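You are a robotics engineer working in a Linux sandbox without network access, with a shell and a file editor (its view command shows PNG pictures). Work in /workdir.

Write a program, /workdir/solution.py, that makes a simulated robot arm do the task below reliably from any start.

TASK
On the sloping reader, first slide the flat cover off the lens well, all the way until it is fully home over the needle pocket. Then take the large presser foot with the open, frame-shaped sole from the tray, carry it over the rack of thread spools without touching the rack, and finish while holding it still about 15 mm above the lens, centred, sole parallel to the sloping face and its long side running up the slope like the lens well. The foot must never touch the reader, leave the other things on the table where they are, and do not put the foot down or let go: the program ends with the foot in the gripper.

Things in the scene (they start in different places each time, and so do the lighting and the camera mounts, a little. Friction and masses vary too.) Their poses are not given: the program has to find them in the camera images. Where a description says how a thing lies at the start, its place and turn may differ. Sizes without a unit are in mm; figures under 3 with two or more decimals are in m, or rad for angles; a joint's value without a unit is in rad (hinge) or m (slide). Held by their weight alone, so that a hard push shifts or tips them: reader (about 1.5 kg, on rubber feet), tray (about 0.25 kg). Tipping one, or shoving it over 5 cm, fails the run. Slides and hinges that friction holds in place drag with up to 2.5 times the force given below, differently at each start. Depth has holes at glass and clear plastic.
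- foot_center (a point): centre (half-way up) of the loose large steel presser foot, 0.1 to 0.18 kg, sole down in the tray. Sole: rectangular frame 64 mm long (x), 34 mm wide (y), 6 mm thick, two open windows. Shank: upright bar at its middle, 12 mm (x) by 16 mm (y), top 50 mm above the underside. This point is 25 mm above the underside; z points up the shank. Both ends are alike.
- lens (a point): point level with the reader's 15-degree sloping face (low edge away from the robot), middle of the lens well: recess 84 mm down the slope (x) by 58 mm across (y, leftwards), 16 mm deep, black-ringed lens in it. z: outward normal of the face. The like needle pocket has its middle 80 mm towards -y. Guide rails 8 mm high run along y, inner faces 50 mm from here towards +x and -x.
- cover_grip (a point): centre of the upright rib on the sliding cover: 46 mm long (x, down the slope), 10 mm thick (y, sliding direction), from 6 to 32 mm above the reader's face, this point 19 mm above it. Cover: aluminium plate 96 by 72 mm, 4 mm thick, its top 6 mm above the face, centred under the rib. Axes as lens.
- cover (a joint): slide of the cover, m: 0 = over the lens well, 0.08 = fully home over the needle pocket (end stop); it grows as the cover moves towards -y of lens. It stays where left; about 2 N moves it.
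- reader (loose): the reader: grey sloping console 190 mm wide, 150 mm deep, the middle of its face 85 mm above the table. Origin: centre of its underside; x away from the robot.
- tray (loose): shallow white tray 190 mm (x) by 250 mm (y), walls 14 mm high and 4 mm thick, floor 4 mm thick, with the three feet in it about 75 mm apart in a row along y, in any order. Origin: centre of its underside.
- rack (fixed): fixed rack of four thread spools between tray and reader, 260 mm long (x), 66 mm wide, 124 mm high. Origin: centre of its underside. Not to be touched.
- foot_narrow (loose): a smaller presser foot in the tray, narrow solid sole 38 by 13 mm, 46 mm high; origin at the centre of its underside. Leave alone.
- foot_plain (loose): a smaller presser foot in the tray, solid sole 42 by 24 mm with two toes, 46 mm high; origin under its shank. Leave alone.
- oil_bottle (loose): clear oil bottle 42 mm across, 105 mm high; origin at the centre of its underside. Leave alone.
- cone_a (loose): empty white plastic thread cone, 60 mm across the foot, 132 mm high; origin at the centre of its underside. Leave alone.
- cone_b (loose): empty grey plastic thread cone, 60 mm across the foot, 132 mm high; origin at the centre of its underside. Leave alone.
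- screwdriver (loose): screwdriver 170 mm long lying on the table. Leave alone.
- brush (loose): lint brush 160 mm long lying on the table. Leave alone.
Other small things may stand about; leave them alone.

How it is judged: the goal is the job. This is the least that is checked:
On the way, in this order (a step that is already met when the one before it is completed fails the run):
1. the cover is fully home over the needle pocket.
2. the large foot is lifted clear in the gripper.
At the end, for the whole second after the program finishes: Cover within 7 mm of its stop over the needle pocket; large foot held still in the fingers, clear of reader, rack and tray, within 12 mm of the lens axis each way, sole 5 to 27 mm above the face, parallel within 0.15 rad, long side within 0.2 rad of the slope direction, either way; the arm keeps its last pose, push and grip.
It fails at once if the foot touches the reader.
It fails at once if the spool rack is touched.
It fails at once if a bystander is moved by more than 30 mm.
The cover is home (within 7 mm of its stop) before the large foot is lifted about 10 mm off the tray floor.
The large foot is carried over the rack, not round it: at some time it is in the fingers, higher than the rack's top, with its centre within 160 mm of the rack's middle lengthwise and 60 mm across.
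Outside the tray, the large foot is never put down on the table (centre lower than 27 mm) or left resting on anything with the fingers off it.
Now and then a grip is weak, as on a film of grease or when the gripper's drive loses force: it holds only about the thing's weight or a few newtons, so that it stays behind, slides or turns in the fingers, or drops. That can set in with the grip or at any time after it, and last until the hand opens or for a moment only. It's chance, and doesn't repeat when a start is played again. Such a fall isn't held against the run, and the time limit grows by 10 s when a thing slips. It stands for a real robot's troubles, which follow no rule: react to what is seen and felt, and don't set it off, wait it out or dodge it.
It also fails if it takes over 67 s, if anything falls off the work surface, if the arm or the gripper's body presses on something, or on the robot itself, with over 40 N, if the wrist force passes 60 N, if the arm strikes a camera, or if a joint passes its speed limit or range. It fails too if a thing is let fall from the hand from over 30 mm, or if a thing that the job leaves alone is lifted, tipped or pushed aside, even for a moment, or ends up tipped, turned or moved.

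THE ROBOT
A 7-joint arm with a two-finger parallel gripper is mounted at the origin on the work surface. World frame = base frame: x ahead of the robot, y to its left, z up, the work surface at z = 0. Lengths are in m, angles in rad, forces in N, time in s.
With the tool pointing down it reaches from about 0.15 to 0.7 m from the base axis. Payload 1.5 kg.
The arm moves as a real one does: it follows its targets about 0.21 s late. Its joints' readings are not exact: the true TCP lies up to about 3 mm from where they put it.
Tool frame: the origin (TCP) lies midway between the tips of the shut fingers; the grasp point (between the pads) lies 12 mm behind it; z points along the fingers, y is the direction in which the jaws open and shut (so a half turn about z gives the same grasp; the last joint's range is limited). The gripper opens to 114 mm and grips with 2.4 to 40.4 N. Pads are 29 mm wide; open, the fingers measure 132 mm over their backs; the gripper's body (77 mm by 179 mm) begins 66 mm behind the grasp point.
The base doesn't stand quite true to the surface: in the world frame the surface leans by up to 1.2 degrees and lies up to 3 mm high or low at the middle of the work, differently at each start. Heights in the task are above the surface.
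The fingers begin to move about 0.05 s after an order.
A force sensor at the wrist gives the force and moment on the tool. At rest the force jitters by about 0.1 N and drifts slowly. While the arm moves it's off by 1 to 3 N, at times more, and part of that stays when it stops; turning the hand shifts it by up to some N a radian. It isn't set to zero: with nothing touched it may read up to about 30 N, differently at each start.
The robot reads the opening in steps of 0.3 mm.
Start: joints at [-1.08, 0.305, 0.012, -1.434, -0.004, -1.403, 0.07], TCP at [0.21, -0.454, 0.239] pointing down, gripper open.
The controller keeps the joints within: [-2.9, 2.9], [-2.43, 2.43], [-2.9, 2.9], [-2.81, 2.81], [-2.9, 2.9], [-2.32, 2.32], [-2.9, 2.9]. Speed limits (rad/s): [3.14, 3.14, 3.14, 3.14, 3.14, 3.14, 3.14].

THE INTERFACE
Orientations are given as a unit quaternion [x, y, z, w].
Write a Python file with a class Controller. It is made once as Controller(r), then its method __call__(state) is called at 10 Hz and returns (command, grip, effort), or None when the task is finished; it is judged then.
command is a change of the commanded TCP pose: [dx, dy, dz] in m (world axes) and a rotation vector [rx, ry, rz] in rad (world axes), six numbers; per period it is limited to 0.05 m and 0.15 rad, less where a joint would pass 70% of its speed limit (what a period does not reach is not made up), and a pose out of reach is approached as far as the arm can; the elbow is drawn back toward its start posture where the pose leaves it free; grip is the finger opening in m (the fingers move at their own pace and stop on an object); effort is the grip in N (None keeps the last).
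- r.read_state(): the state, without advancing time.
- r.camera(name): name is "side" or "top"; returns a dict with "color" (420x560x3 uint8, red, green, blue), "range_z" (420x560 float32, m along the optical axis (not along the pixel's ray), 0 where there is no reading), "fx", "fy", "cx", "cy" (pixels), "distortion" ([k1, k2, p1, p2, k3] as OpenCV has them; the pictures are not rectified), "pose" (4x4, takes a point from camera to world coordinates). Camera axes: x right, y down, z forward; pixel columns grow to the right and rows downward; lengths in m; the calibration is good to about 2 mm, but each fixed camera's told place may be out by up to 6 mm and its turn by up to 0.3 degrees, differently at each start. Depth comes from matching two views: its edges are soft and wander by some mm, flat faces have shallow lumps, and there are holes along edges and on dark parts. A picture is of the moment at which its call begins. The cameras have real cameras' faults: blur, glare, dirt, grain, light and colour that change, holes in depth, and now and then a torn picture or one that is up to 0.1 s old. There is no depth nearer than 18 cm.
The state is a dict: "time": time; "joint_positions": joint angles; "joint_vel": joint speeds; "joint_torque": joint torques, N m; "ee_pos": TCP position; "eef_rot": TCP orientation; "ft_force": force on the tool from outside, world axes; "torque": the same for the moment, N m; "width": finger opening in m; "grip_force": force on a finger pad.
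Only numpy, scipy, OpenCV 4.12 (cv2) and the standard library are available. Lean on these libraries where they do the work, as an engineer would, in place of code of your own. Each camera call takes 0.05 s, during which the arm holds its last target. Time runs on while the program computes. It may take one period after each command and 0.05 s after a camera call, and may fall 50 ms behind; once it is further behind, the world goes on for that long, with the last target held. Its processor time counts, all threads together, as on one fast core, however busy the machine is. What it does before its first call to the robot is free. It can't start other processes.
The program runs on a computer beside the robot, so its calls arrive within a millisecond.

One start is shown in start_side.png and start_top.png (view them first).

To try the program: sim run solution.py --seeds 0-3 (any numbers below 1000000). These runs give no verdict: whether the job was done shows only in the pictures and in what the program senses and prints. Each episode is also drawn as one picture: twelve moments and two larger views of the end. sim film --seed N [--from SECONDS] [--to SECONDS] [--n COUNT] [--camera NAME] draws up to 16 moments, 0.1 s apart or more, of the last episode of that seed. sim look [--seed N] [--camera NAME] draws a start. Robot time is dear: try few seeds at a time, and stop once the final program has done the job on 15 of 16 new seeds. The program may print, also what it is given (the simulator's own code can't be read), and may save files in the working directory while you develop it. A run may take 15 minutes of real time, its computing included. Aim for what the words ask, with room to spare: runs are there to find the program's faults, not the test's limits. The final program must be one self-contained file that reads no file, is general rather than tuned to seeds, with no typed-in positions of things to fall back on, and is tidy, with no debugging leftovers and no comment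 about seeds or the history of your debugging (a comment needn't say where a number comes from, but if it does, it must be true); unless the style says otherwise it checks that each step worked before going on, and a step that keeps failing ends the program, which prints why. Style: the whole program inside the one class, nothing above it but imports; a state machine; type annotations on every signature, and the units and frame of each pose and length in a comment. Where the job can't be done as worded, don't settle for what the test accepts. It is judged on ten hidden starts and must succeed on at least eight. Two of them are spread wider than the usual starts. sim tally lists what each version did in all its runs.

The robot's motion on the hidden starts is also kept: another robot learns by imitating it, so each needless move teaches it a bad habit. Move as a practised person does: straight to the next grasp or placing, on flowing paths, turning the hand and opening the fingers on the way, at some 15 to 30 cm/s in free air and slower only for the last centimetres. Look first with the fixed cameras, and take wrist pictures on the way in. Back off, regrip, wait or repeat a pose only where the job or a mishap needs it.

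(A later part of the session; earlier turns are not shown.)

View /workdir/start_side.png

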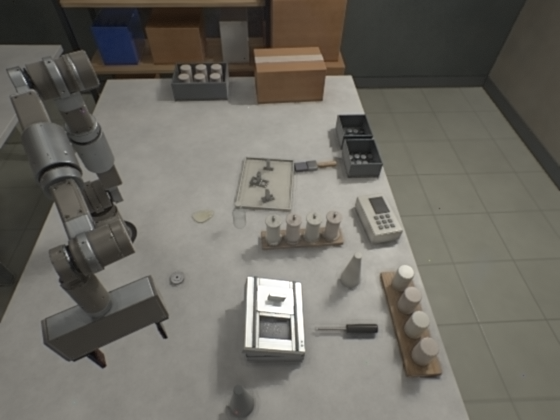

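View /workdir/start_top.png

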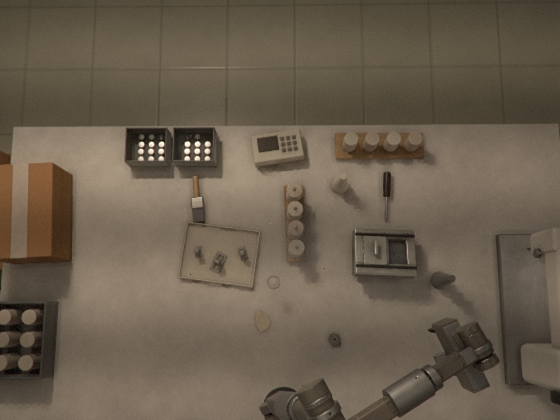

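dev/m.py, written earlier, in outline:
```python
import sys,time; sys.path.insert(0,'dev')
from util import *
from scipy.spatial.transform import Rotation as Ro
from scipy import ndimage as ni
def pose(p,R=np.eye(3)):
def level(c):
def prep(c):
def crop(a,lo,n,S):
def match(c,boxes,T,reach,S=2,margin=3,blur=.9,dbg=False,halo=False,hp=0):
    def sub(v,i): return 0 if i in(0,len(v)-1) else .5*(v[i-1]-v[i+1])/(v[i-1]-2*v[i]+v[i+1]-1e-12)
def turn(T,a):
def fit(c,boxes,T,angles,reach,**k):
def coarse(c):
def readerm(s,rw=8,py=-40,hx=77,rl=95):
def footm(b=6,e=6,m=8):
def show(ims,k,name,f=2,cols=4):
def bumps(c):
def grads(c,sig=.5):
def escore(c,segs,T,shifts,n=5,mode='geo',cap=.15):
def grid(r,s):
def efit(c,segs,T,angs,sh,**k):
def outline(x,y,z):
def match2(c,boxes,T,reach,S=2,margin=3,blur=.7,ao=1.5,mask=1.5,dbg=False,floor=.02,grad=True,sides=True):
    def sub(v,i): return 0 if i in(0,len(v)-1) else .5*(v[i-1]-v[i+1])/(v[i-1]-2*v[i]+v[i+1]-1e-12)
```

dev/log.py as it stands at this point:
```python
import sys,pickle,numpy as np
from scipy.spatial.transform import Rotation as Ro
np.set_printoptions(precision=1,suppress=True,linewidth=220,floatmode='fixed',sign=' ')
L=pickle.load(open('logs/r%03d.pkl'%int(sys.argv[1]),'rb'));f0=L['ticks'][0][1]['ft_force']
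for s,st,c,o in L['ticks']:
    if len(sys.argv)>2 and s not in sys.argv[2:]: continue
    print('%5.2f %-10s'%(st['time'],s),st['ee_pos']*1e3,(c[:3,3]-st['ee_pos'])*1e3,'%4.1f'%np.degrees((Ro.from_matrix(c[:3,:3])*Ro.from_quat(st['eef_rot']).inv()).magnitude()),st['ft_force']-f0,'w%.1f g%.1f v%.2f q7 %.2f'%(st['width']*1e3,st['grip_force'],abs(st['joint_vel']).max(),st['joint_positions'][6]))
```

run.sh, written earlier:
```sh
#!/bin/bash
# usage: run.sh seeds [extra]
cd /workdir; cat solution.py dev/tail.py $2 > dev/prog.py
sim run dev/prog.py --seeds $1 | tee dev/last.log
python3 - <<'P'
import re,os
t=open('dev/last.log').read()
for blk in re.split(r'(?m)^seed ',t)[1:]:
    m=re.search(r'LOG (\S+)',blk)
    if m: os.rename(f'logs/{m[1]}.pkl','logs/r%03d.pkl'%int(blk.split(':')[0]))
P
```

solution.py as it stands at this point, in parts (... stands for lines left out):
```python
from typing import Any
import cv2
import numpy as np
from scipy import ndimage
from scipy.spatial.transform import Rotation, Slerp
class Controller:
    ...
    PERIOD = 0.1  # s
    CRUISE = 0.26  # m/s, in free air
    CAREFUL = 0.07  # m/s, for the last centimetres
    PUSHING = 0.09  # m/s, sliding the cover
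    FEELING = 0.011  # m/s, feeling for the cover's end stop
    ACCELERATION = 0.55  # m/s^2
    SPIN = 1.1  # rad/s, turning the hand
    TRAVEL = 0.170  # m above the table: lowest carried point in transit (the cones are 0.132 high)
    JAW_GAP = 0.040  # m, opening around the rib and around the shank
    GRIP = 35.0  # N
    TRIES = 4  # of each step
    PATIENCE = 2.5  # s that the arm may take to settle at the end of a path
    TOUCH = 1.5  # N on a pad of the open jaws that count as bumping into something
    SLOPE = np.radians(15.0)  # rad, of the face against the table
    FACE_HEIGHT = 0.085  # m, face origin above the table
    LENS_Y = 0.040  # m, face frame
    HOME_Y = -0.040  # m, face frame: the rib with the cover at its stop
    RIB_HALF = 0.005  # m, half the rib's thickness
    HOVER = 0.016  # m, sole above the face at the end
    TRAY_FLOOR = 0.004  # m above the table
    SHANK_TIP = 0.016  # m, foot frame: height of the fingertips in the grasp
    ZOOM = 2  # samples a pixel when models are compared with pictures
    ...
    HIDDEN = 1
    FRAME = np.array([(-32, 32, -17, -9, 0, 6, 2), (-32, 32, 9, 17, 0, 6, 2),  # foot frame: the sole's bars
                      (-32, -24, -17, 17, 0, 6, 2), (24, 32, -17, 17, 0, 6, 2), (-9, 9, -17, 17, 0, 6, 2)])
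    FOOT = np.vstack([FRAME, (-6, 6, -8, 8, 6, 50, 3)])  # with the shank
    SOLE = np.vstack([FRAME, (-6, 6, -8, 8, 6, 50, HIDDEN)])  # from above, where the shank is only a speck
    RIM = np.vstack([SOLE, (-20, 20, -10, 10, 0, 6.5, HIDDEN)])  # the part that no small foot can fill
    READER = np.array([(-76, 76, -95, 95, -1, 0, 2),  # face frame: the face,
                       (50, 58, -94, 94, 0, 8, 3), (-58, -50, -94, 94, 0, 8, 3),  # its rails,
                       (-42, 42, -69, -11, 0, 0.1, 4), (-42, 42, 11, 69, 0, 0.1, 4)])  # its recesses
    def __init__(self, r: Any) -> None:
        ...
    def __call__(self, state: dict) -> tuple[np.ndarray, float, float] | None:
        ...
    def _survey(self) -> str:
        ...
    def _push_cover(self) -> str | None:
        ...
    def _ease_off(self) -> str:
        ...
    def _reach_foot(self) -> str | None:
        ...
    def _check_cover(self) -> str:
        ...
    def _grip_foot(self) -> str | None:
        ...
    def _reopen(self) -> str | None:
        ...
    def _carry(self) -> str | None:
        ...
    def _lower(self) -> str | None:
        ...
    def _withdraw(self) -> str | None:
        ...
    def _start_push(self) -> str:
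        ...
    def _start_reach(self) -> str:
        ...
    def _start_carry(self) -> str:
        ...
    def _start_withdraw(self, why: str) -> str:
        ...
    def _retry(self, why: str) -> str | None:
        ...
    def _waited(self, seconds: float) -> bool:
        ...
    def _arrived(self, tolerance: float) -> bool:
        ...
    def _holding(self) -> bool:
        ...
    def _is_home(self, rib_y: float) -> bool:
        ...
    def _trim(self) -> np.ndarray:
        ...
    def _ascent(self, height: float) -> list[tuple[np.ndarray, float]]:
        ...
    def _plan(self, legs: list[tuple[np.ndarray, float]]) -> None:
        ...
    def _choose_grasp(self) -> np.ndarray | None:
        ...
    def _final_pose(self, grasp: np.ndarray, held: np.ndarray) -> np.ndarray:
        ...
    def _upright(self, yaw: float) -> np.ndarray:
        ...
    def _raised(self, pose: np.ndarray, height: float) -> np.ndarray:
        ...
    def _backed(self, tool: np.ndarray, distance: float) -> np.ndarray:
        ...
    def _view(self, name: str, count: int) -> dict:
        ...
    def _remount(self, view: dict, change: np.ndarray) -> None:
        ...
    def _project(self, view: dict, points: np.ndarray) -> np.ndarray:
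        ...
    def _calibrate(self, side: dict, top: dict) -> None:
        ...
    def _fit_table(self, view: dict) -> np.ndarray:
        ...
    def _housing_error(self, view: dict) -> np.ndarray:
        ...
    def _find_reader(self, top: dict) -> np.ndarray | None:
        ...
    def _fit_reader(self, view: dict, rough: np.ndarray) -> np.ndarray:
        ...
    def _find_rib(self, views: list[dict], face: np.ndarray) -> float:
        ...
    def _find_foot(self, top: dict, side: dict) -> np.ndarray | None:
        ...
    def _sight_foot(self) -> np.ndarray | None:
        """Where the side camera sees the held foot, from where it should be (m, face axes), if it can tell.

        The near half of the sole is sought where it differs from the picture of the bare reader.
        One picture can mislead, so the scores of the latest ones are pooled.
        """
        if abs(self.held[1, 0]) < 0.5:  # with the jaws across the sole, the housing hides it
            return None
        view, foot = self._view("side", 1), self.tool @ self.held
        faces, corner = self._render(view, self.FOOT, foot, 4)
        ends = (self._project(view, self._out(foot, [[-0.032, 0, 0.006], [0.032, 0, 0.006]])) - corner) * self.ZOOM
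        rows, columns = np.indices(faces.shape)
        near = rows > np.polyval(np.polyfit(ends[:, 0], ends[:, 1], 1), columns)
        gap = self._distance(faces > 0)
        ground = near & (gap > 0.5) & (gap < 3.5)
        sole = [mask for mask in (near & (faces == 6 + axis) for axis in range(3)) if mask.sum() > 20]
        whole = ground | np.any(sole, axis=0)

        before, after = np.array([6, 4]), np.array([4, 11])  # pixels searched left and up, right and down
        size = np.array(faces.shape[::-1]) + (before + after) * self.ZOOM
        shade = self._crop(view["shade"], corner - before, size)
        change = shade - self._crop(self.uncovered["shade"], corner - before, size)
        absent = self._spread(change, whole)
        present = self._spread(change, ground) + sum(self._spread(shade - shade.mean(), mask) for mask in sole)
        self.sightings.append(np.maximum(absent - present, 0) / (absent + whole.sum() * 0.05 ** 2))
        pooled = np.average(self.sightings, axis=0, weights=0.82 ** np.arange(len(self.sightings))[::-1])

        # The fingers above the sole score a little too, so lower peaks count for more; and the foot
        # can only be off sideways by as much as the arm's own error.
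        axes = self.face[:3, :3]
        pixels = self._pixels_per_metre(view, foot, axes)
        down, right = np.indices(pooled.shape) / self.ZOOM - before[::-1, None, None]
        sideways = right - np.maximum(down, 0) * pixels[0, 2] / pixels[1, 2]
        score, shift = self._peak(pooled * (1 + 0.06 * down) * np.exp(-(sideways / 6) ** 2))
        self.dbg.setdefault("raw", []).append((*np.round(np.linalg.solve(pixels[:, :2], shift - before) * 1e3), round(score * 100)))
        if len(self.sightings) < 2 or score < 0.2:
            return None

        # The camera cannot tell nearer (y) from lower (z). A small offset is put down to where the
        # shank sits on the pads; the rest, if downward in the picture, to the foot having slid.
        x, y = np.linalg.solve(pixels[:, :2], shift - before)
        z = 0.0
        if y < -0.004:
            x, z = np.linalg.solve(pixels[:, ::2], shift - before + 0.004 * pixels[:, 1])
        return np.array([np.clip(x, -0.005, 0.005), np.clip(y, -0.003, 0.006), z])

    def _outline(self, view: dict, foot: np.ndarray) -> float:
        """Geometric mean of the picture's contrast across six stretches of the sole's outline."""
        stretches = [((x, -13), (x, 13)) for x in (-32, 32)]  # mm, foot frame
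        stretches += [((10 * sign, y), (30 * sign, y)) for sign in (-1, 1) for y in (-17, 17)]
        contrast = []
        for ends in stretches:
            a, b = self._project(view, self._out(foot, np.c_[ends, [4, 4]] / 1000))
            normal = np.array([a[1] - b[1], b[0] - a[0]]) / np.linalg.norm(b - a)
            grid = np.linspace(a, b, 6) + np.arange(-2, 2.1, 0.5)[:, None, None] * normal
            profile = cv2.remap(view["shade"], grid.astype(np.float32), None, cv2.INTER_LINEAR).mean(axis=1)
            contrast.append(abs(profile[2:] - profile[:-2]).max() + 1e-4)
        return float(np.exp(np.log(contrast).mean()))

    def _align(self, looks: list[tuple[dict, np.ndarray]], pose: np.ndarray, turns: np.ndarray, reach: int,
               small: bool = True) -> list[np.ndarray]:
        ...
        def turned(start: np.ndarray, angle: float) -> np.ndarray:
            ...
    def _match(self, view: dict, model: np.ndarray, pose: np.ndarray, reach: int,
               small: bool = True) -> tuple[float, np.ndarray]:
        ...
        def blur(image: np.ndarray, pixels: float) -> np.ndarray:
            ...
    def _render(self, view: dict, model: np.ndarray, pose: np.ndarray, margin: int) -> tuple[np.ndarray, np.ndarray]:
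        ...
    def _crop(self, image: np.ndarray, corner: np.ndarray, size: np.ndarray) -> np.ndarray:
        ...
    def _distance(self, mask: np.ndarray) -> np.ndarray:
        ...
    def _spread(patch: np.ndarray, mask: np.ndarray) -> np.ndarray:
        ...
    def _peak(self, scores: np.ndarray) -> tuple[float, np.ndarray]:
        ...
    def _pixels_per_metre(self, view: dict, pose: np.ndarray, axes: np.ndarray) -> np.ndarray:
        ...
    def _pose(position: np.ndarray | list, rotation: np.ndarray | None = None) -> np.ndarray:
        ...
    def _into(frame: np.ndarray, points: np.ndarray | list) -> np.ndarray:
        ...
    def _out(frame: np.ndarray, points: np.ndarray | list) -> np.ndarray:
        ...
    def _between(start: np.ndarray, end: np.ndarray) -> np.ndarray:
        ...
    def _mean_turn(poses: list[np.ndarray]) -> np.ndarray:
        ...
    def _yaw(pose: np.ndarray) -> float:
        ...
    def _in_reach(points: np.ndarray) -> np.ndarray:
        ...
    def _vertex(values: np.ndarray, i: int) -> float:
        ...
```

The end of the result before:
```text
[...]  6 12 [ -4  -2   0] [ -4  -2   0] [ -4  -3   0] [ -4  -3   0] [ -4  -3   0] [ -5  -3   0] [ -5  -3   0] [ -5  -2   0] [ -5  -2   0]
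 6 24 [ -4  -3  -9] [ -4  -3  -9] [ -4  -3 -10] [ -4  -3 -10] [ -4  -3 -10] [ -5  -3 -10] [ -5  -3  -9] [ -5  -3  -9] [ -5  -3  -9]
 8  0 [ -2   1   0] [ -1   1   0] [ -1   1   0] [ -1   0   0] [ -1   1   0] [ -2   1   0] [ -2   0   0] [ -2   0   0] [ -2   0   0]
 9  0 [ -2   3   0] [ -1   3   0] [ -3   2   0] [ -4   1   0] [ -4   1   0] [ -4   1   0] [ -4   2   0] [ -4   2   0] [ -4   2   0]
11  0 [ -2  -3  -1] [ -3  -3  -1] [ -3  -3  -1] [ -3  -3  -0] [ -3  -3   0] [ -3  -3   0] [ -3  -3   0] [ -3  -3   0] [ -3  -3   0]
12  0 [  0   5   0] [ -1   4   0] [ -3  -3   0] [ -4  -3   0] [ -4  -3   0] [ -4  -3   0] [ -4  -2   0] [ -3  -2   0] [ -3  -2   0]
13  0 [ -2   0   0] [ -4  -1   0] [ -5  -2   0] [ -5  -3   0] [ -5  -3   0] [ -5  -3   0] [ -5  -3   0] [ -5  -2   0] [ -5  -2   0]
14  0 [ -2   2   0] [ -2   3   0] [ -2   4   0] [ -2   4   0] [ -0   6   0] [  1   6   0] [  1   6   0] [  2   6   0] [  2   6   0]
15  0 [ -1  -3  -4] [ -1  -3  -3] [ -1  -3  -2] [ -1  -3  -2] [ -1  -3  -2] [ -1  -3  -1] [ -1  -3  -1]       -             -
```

```bash
cd /workdir; python3 - <<'E'
s=open('solution.py').read()
a=s.index("        x, y = np.linalg.solve(pixels[:, :2], shift - before)\n        z = 0.0");b=s.index("    def _outline")
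s=s[:a]+'''        x, seen = np.linalg.solve(pixels[:, :2], shift - before)
        y, z = np.interp(seen, [-0.012, -0.004, 0.006], [0.0, -0.004, 0.006]), 0.0
        if seen < -0.004:
            x, z = np.linalg.solve(pixels[:, ::2], shift - before - y * pixels[:, 1])
        return np.array([np.clip(x, -0.005, 0.005), y, z])

'''+s[b:]
open('solution.py','w').write(s)
E
cat > dev/mk_drop.sh <<'E'
cat > dev/x_drop.py <<X

Logged = Controller
class Controller(Logged):
    k = 0
    def __call__(s, st):
        out = Logged.__call__(s, st)
        if out is not None and (s.k or (s.state in ('carry', 'lower') and ($1))):
            s.k += 1
            if s.k <= $2: return out[0], 0.0135, out[2]
        return out
X
E
bash dev/mk_drop.sh True 7; dev/run.sh 7 dev/x_drop.py
bash dev/mk_drop.sh "st['ee_pos'][2] > 0.09" 4; dev/run.sh 16-17 dev/x_drop.py
bash dev/mk_drop.sh "st['ee_pos'][2] > 0.17" 4; dev/run.sh 18-19 dev/x_drop.py
```

```text
seed 7: ran (13.67 s, 1.07 s of it while the program computed)
  peaks (forces smoothed over 0.04 s; joint_speed as a share of its limit): {'wrist_N': 9.92, 'joint_speed': 0.38}
  printed:
    Trying again: the foot slipped out of the fingers.
    Stopped: there is no room for the gripper around the foot.
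    [0.076, 0.039, 0.011] stop -43.5 3.2/2.5 refit [ 0.  -0.1] rib -42.4 nudge [0. 0. 0.] w 40.1 g 0.0
    final [-140.9  384.6   88.1] yaw -52 
    LOG 13273_175986803 failed 11.4
seed 7 drawn, picture: /workdir/pics/film_37_7.png
1 run
seed 16: ran (21.82 s, 1.12 s of it while the program computed)
  peaks (forces smoothed over 0.04 s; joint_speed as a share of its limit): {'wrist_N': 8.03, 'joint_speed': 0.4}
  printed:
    Trying again: the foot slipped out of the fingers.
    [0.155, 0.031, 0.002] stop -39.7 2.9/1.7 refit [0.1 1.6] rib -40.9 nudge [1.6 0.9 0. ] w 11.8 g 35.0
    final [-0.8 -0.1 14.3] yaw -97 -2,0(22) -1,8(18) -2,-1(31) -1,-1(38) -2,-1(39) -2,-1(37) -2,0(30) -2,0(26) -3,0(24) -3,0(22)
    LOG 14495_252922189 done 20.4
seed 17: ran (22.82 s, 1.27 s of it while the program computed)
  peaks (forces smoothed over 0.04 s; joint_speed as a share of its limit): {'wrist_N': 7.67, 'joint_speed': 0.24}
  printed:
    Trying again: the foot slipped out of the fingers.
    [0.107, 0.015, 0.015] stop -39.1 2.4/1.7 refit [-0.   1.6] rib -40.3 nudge [ 0.7 -1.3  0. ] w 11.8 g 35.0
    final [ 0.7  0.1 14.3] yaw -91 1,2(47) 1,2(42) 1,2(41) 0,2(39) 1,2(38) -1,1(28) -2,2(28) -1,2(29) -1,3(29) -1,3(30) -1,3(30)
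    LOG 14496_412786267 done 21.4
seed 16 drawn, picture: /workdir/pics/film_39_16.png
seed 17 drawn, picture: /workdir/pics/film_39_17.png
2 run
seed 18: ran (22.62 s, 1.12 s of it while the program computed)
  peaks (forces smoothed over 0.04 s; joint_speed as a share of its limit): {'wrist_N': 10.08, 'joint_speed': 0.32}
  printed:
    Trying again: the foot slipped out of the fingers.
    [0.061, 0.02, 0.02] stop -42.3 3.4/2.6 refit [-0.2  0.1] rib -38.9 nudge [-0.8  1.8 15.1] w 15.5 g 35.0
    final [-1.3 -0.1 14.5] yaw -105 -1,-10(73) -1,-9(65) -1,-8(59) -1,-8(56) -1,-8(54) -1,-8(51) -1,-9(46) -1,-8(42) -1,-9(39) -1,-9(37) -1,-9(35) -1,-9(34)
    LOG 19097_877989214 done 21.2
seed 19: ran (33.33 s, 2.18 s of it while the program computed)
  peaks (forces smoothed over 0.04 s; joint_speed as a share of its limit): {'wrist_N': 44.06, 'joint_speed': 0.39}
  printed:
    Trying again: the foot slipped out of the fingers.
    Trying again: a finger bumped into something on its way to the shank.
    Trying again: a finger bumped into something on its way to the shank.
    Trying again: a finger bumped into something on its way to the shank.
    Stopped after 4 tries: a finger bumped into something on its way to the shank.
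    [0.067, 0.004] stop -37.8 2.9/1.3 refit [0.  0.2] rib -37.9 nudge [0. 0. 0.] w 40.1 g 15.8
    final [-126.5  411.9  -98.5] yaw 25 
    LOG 19099_933519809 failed 31.9
seed 18 drawn, picture: /workdir/pics/film_41_18.png
seed 19 drawn, picture: /workdir/pics/film_41_19.png
2 run
```

```bash
cd /workdir; cat > dev/v6.py <<'E'
from m import *
rows=[]
for s in map(int,sys.argv[1:]):
    L=pickle.load(open('logs/r%03d.pkl'%s,'rb'));V=L['vars'];sv=[x for x in L['shots'] if x[0]=='survey'];row=[]
    for k in(0,7):
        for n,sl in(('side',slice(0,3)),('top',slice(3,7))):
            c=avg([dict(x[3],range_z=x[3]['range_z'].astype(np.float32)) for x in sv[k:k+7][sl]]);c['pose']=V['mount'][n]@c['pose']
            lo=proj(c,V['origin'][:3,3]+[0,-.05,0])-45;im=cv2.warpAffine(c['color'][...,::-1].copy(),np.array([[.25,0,lo[0]],[0,.25,lo[1]]]),(360,360),flags=cv2.INTER_CUBIC|cv2.WARP_INVERSE_MAP)
            im=np.clip(im/np.median(im)*140,0,255).astype(np.uint8);F=V['foot' if k else 'origin']
            for q in [(x,y,.003) for x in(-.032,.032) for y in(-.017,.017)]:cv2.circle(im,tuple(((proj(c,F[:3,3]+F[:3,:3]@q)-lo)*4).round().astype(int)),2,(0,0,255),-1)
            row.append(im)
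    row.append(cv2.resize(c['color'][100:,100:420,::-1].astype(np.uint8),(360,360)));rows.append(np.hstack(row))
cv2.imwrite('pics/a.png',np.vstack(rows))
E
python3 dev/v6.py 7 16 17 18 19; python3 dev/log.py 19 | awk '$1>17 && $1<20.5' | cut -c1-120;  python3 dev/log.py 18 | awk '$1>15.5 && $1<17.5' | cut -c1-120
```

View /workdir/pics/a.png

```text
17.05 withdraw   [ 404.1  266.0   39.0] [ -2.0   0.2 -13.7]  0.2 [-4.8 -3.7 30.1] w40.1 g15.1 v0.12 q7 -0.31
17.15 withdraw   [ 406.5  267.6   38.9] [-4.4 -1.6 -5.5]  0.4 [-7.4 -3.8 35.6] w40.1 g17.8 v0.08 q7 -0.32
17.25 withdraw   [ 406.5  267.6   38.9] [-4.6 -1.8  8.2]  0.4 [-8.3 -4.5 37.6] w40.1 g19.0 v0.03 q7 -0.32
17.35 withdraw   [ 406.5  267.6   39.0] [-4.8 -1.9 27.2]  0.4 [-5.8 -3.6 30.8] w40.1 g15.7 v0.06 q7 -0.32
17.45 withdraw   [ 403.7  266.4   39.7] [-2.3 -1.0 50.9]  0.1 [-1.9 -0.5  2.6] w40.1 g1.7 v0.15 q7 -0.32
17.55 withdraw   [ 399.2  262.5   46.6] [  0.3   1.5  69.8]  1.0 [-2.1 -2.1 -1.6] w40.1 g0.2 v0.47 q7 -0.31
17.65 withdraw   [ 398.2  262.2   63.9] [-5.3 -2.7 77.2]  1.2 [-1.2 -0.9 -2.5] w40.1 g0.0 v0.47 q7 -0.31
17.75 withdraw   [ 399.0  262.9   86.2] [-18.4 -11.5  76.1]  0.9 [-1.0 -0.4 -0.5] w40.1 g0.0 v0.59 q7 -0.31
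17.85 withdraw   [ 396.0  260.8  110.1] [-32.4 -20.7  68.1]  0.9 [-1.3 -0.7 -1.6] w40.1 g0.0 v0.55 q7 -0.31
17.95 withdraw   [ 389.0  256.1  133.4] [-45.3 -29.1  54.9]  0.8 [-0.8 -1.5  0.3] w40.1 g0.0 v0.47 q7 -0.31
18.05 withdraw   [ 378.9  249.5  155.2] [-56.1 -36.4  39.4]  0.6 [ 0.4  0.7 -0.2] w40.1 g0.0 v0.53 q7 -0.32
18.15 withdraw   [ 363.4  239.4  172.0] [-61.7 -40.2  28.7]  0.5 [-0.4 -0.5 -0.4] w40.1 g0.0 v0.56 q7 -0.32
18.25 withdraw   [ 344.8  227.0  183.7] [-64.1 -41.8  23.0]  0.5 [-2.0 -1.1 -0.5] w40.1 g0.0 v0.59 q7 -0.31
18.35 withdraw   [ 324.6  213.7  192.3] [-63.7 -41.5  20.0]  0.5 [-1.8 -1.2 -0.3] w40.1 g0.0 v0.60 q7 -0.31
18.45 withdraw   [ 303.8  200.2  199.6] [-58.4 -38.3  17.2]  0.5 [-0.8 -0.7 -0.5] w40.1 g0.0 v0.61 q7 -0.30
18.55 withdraw   [ 283.1  186.9  206.1] [-48.9 -32.4  13.9]  0.5 [-2.0 -1.2  0.3] w40.1 g0.0 v0.59 q7 -0.29
18.65 withdraw   [ 264.0  173.7  211.6] [-36.5 -23.6  10.3]  0.7 [-0.3 -2.1 -0.2] w40.1 g0.0 v0.51 q7 -0.28
18.75 withdraw   [ 248.3  163.4  215.8] [-22.9 -14.7   6.7]  0.8 [-1.7 -0.7  0.1] w40.1 g0.0 v0.41 q7 -0.28
18.85 withdraw   [ 237.2  155.9  218.8] [-11.8  -7.2   3.7]  0.8 [-1.7 -0.9 -0.1] w40.1 g0.0 v0.28 q7 -0.27
18.95 survey     [ 230.8  151.7  220.8] [-5.4 -3.0  1.7]  0.6 [-2.1 -1.2  0.0] w40.1 g0.0 v0.16 q7 -0.27
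19.05 reach_foot [ 227.7  149.6  222.0] [-0.1  0.5 -0.1]  0.3 [-0.9 -0.9 -0.3] w40.1 g0.0 v0.08 q7 -0.27
19.83 reach_foot [ 226.2  148.5  223.2] [ 7.8  5.9 -3.2]  0.5 [-1.3 -0.9  0.0] w40.1 g0.0 v0.00 q7 -0.26
19.93 reach_foot [ 226.3  148.3  223.0] [18.6 13.2 -6.2]  1.2 [-1.6 -1.1  0.7] w40.1 g0.0 v0.04 q7 -0.26
20.03 reach_foot [ 226.8  148.2  220.9] [33.2 23.3 -8.4]  2.0 [-3.0 -2.2  0.1] w40.1 g0.0 v0.16 q7 -0.26
20.13 reach_foot [ 234.7  154.0  219.3] [ 44.7  30.1 -12.4]  2.9 [-1.5 -1.2 -0.1] w40.1 g0.0 v0.29 q7 -0.26
20.23 reach_foot [ 246.1  161.7  216.7] [ 54.2  36.1 -15.8]  3.6 [-1.1 -0.8  0.4] w40.1 g0.0 v0.41 q7 -0.25
20.33 reach_foot [ 260.8  171.8  212.7] [ 60.3  39.6 -17.9]  4.0 [-1.8 -0.2  0.7] w40.1 g0.0 v0.51 q7 -0.25
20.43 reach_foot [ 278.6  183.8  207.8] [ 63.2  41.3 -19.0]  4.2 [-1.7 -1.1  0.6] w40.1 g0.0 v0.57 q7 -0.23
15.52 reach_foot [ 435.8  168.5   63.0] [ -0.2  -3.4 -23.3]  0.4 [ 1.5  1.8  0.0] w40.1 g0.0 v0.19 q7 2.49
15.62 reach_foot [ 435.1  166.4   54.8] [  0.6  -1.3 -21.9]  0.1 [ 1.6  0.8 -0.7] w40.1 g0.0 v0.15 q7 2.49
15.72 reach_foot [ 435.7  164.7   47.3] [  0.1   0.5 -21.0]  0.2 [ 2.5  0.3 -0.5] w40.1 g0.0 v0.18 q7 2.49
15.82 reach_foot [ 435.5  165.0   40.0] [  0.4   0.2 -16.4]  0.2 [ 2.1  1.0  0.1] w40.1 g0.0 v0.18 q7 2.49
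15.92 reach_foot [ 435.4  165.3   33.1] [ 0.5 -0.0 -9.5]  0.1 [ 1.4  0.8  0.4] w40.1 g0.0 v0.15 q7 2.49
16.02 reach_foot [ 435.2  165.4   27.9] [ 0.6 -0.2 -4.3]  0.1 [ 1.6  0.8  0.2] w40.1 g0.0 v0.10 q7 2.49
16.12 grip_foot  [ 435.2  165.5   25.1] [ 0.6 -0.3 -1.5]  0.1 [ 1.6  1.4 -0.2] w40.1 g0.0 v0.05 q7 2.48
16.22 grip_foot  [ 435.3  165.6   23.9] [ 0.5 -0.4 -0.4]  0.1 [ 1.7  1.1  0.1] w37.5 g0.0 v0.03 q7 2.48
16.32 grip_foot  [ 435.3  165.6   23.5] [ 0.5 -0.4  0.1]  0.1 [ 1.7  1.1 -0.1] w27.6 g0.0 v0.03 q7 2.48
16.42 grip_foot  [ 436.1  165.7   23.2] [-0.3 -0.5  0.4]  0.4 [ 1.6  0.8 -1.1] w16.8 g3.3 v0.20 q7 2.47
16.52 carry      [ 436.0  166.0   23.1] [-0.2 -0.8  3.3]  0.2 [ 1.5  1.1  0.6] w15.5 g35.0 v0.03 q7 2.48
16.62 carry      [ 436.0  165.9   23.1] [-0.3 -0.7 11.5]  0.4 [ 1.6  1.1  0.5] w15.5 g35.0 v0.02 q7 2.47
16.72 carry      [ 434.6  165.2   23.1] [ 0.8 -0.2 25.1]  0.2 [ 1.9  1.2  0.4] w15.5 g35.0 v0.10 q7 2.47
16.82 carry      [ 432.1  164.1   24.9] [  3.0   0.8  42.5]  0.6 [ 1.5  0.8 -3.2] w15.5 g35.0 v0.23 q7 2.47
16.92 carry      [ 430.9  163.3   33.5] [  3.8   1.4  58.3]  0.9 [ 0.8  1.1 -2.8] w15.5 g35.0 v0.24 q7 2.47
17.02 carry      [ 433.8  164.6   48.0] [ 0.4 -0.3 69.6]  0.3 [ 1.2  1.6 -2.0] w15.5 g35.0 v0.32 q7 2.47
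17.12 carry      [ 434.5  164.9   67.0] [-0.5 -5.2 76.2]  0.2 [ 1.5  1.0 -2.2] w15.5 g35.0 v0.54 q7 2.47
17.22 carry      [ 434.6  164.7   89.4] [ -0.5 -17.5  76.3]  0.2 [ 1.3  1.1 -2.2] w15.5 g35.0 v0.59 q7 2.47
17.32 carry      [ 434.9  163.9  113.7] [ -0.2 -37.4  67.1]  1.0 [ 1.0  0.6 -1.3] w15.5 g35.0 v0.61 q7 2.46
17.42 carry      [ 433.9  161.0  137.6] [  1.8 -59.5  49.9]  2.0 [ 1.5  3.2 -1.3] w15.5 g35.0 v0.58 q7 2.44
```

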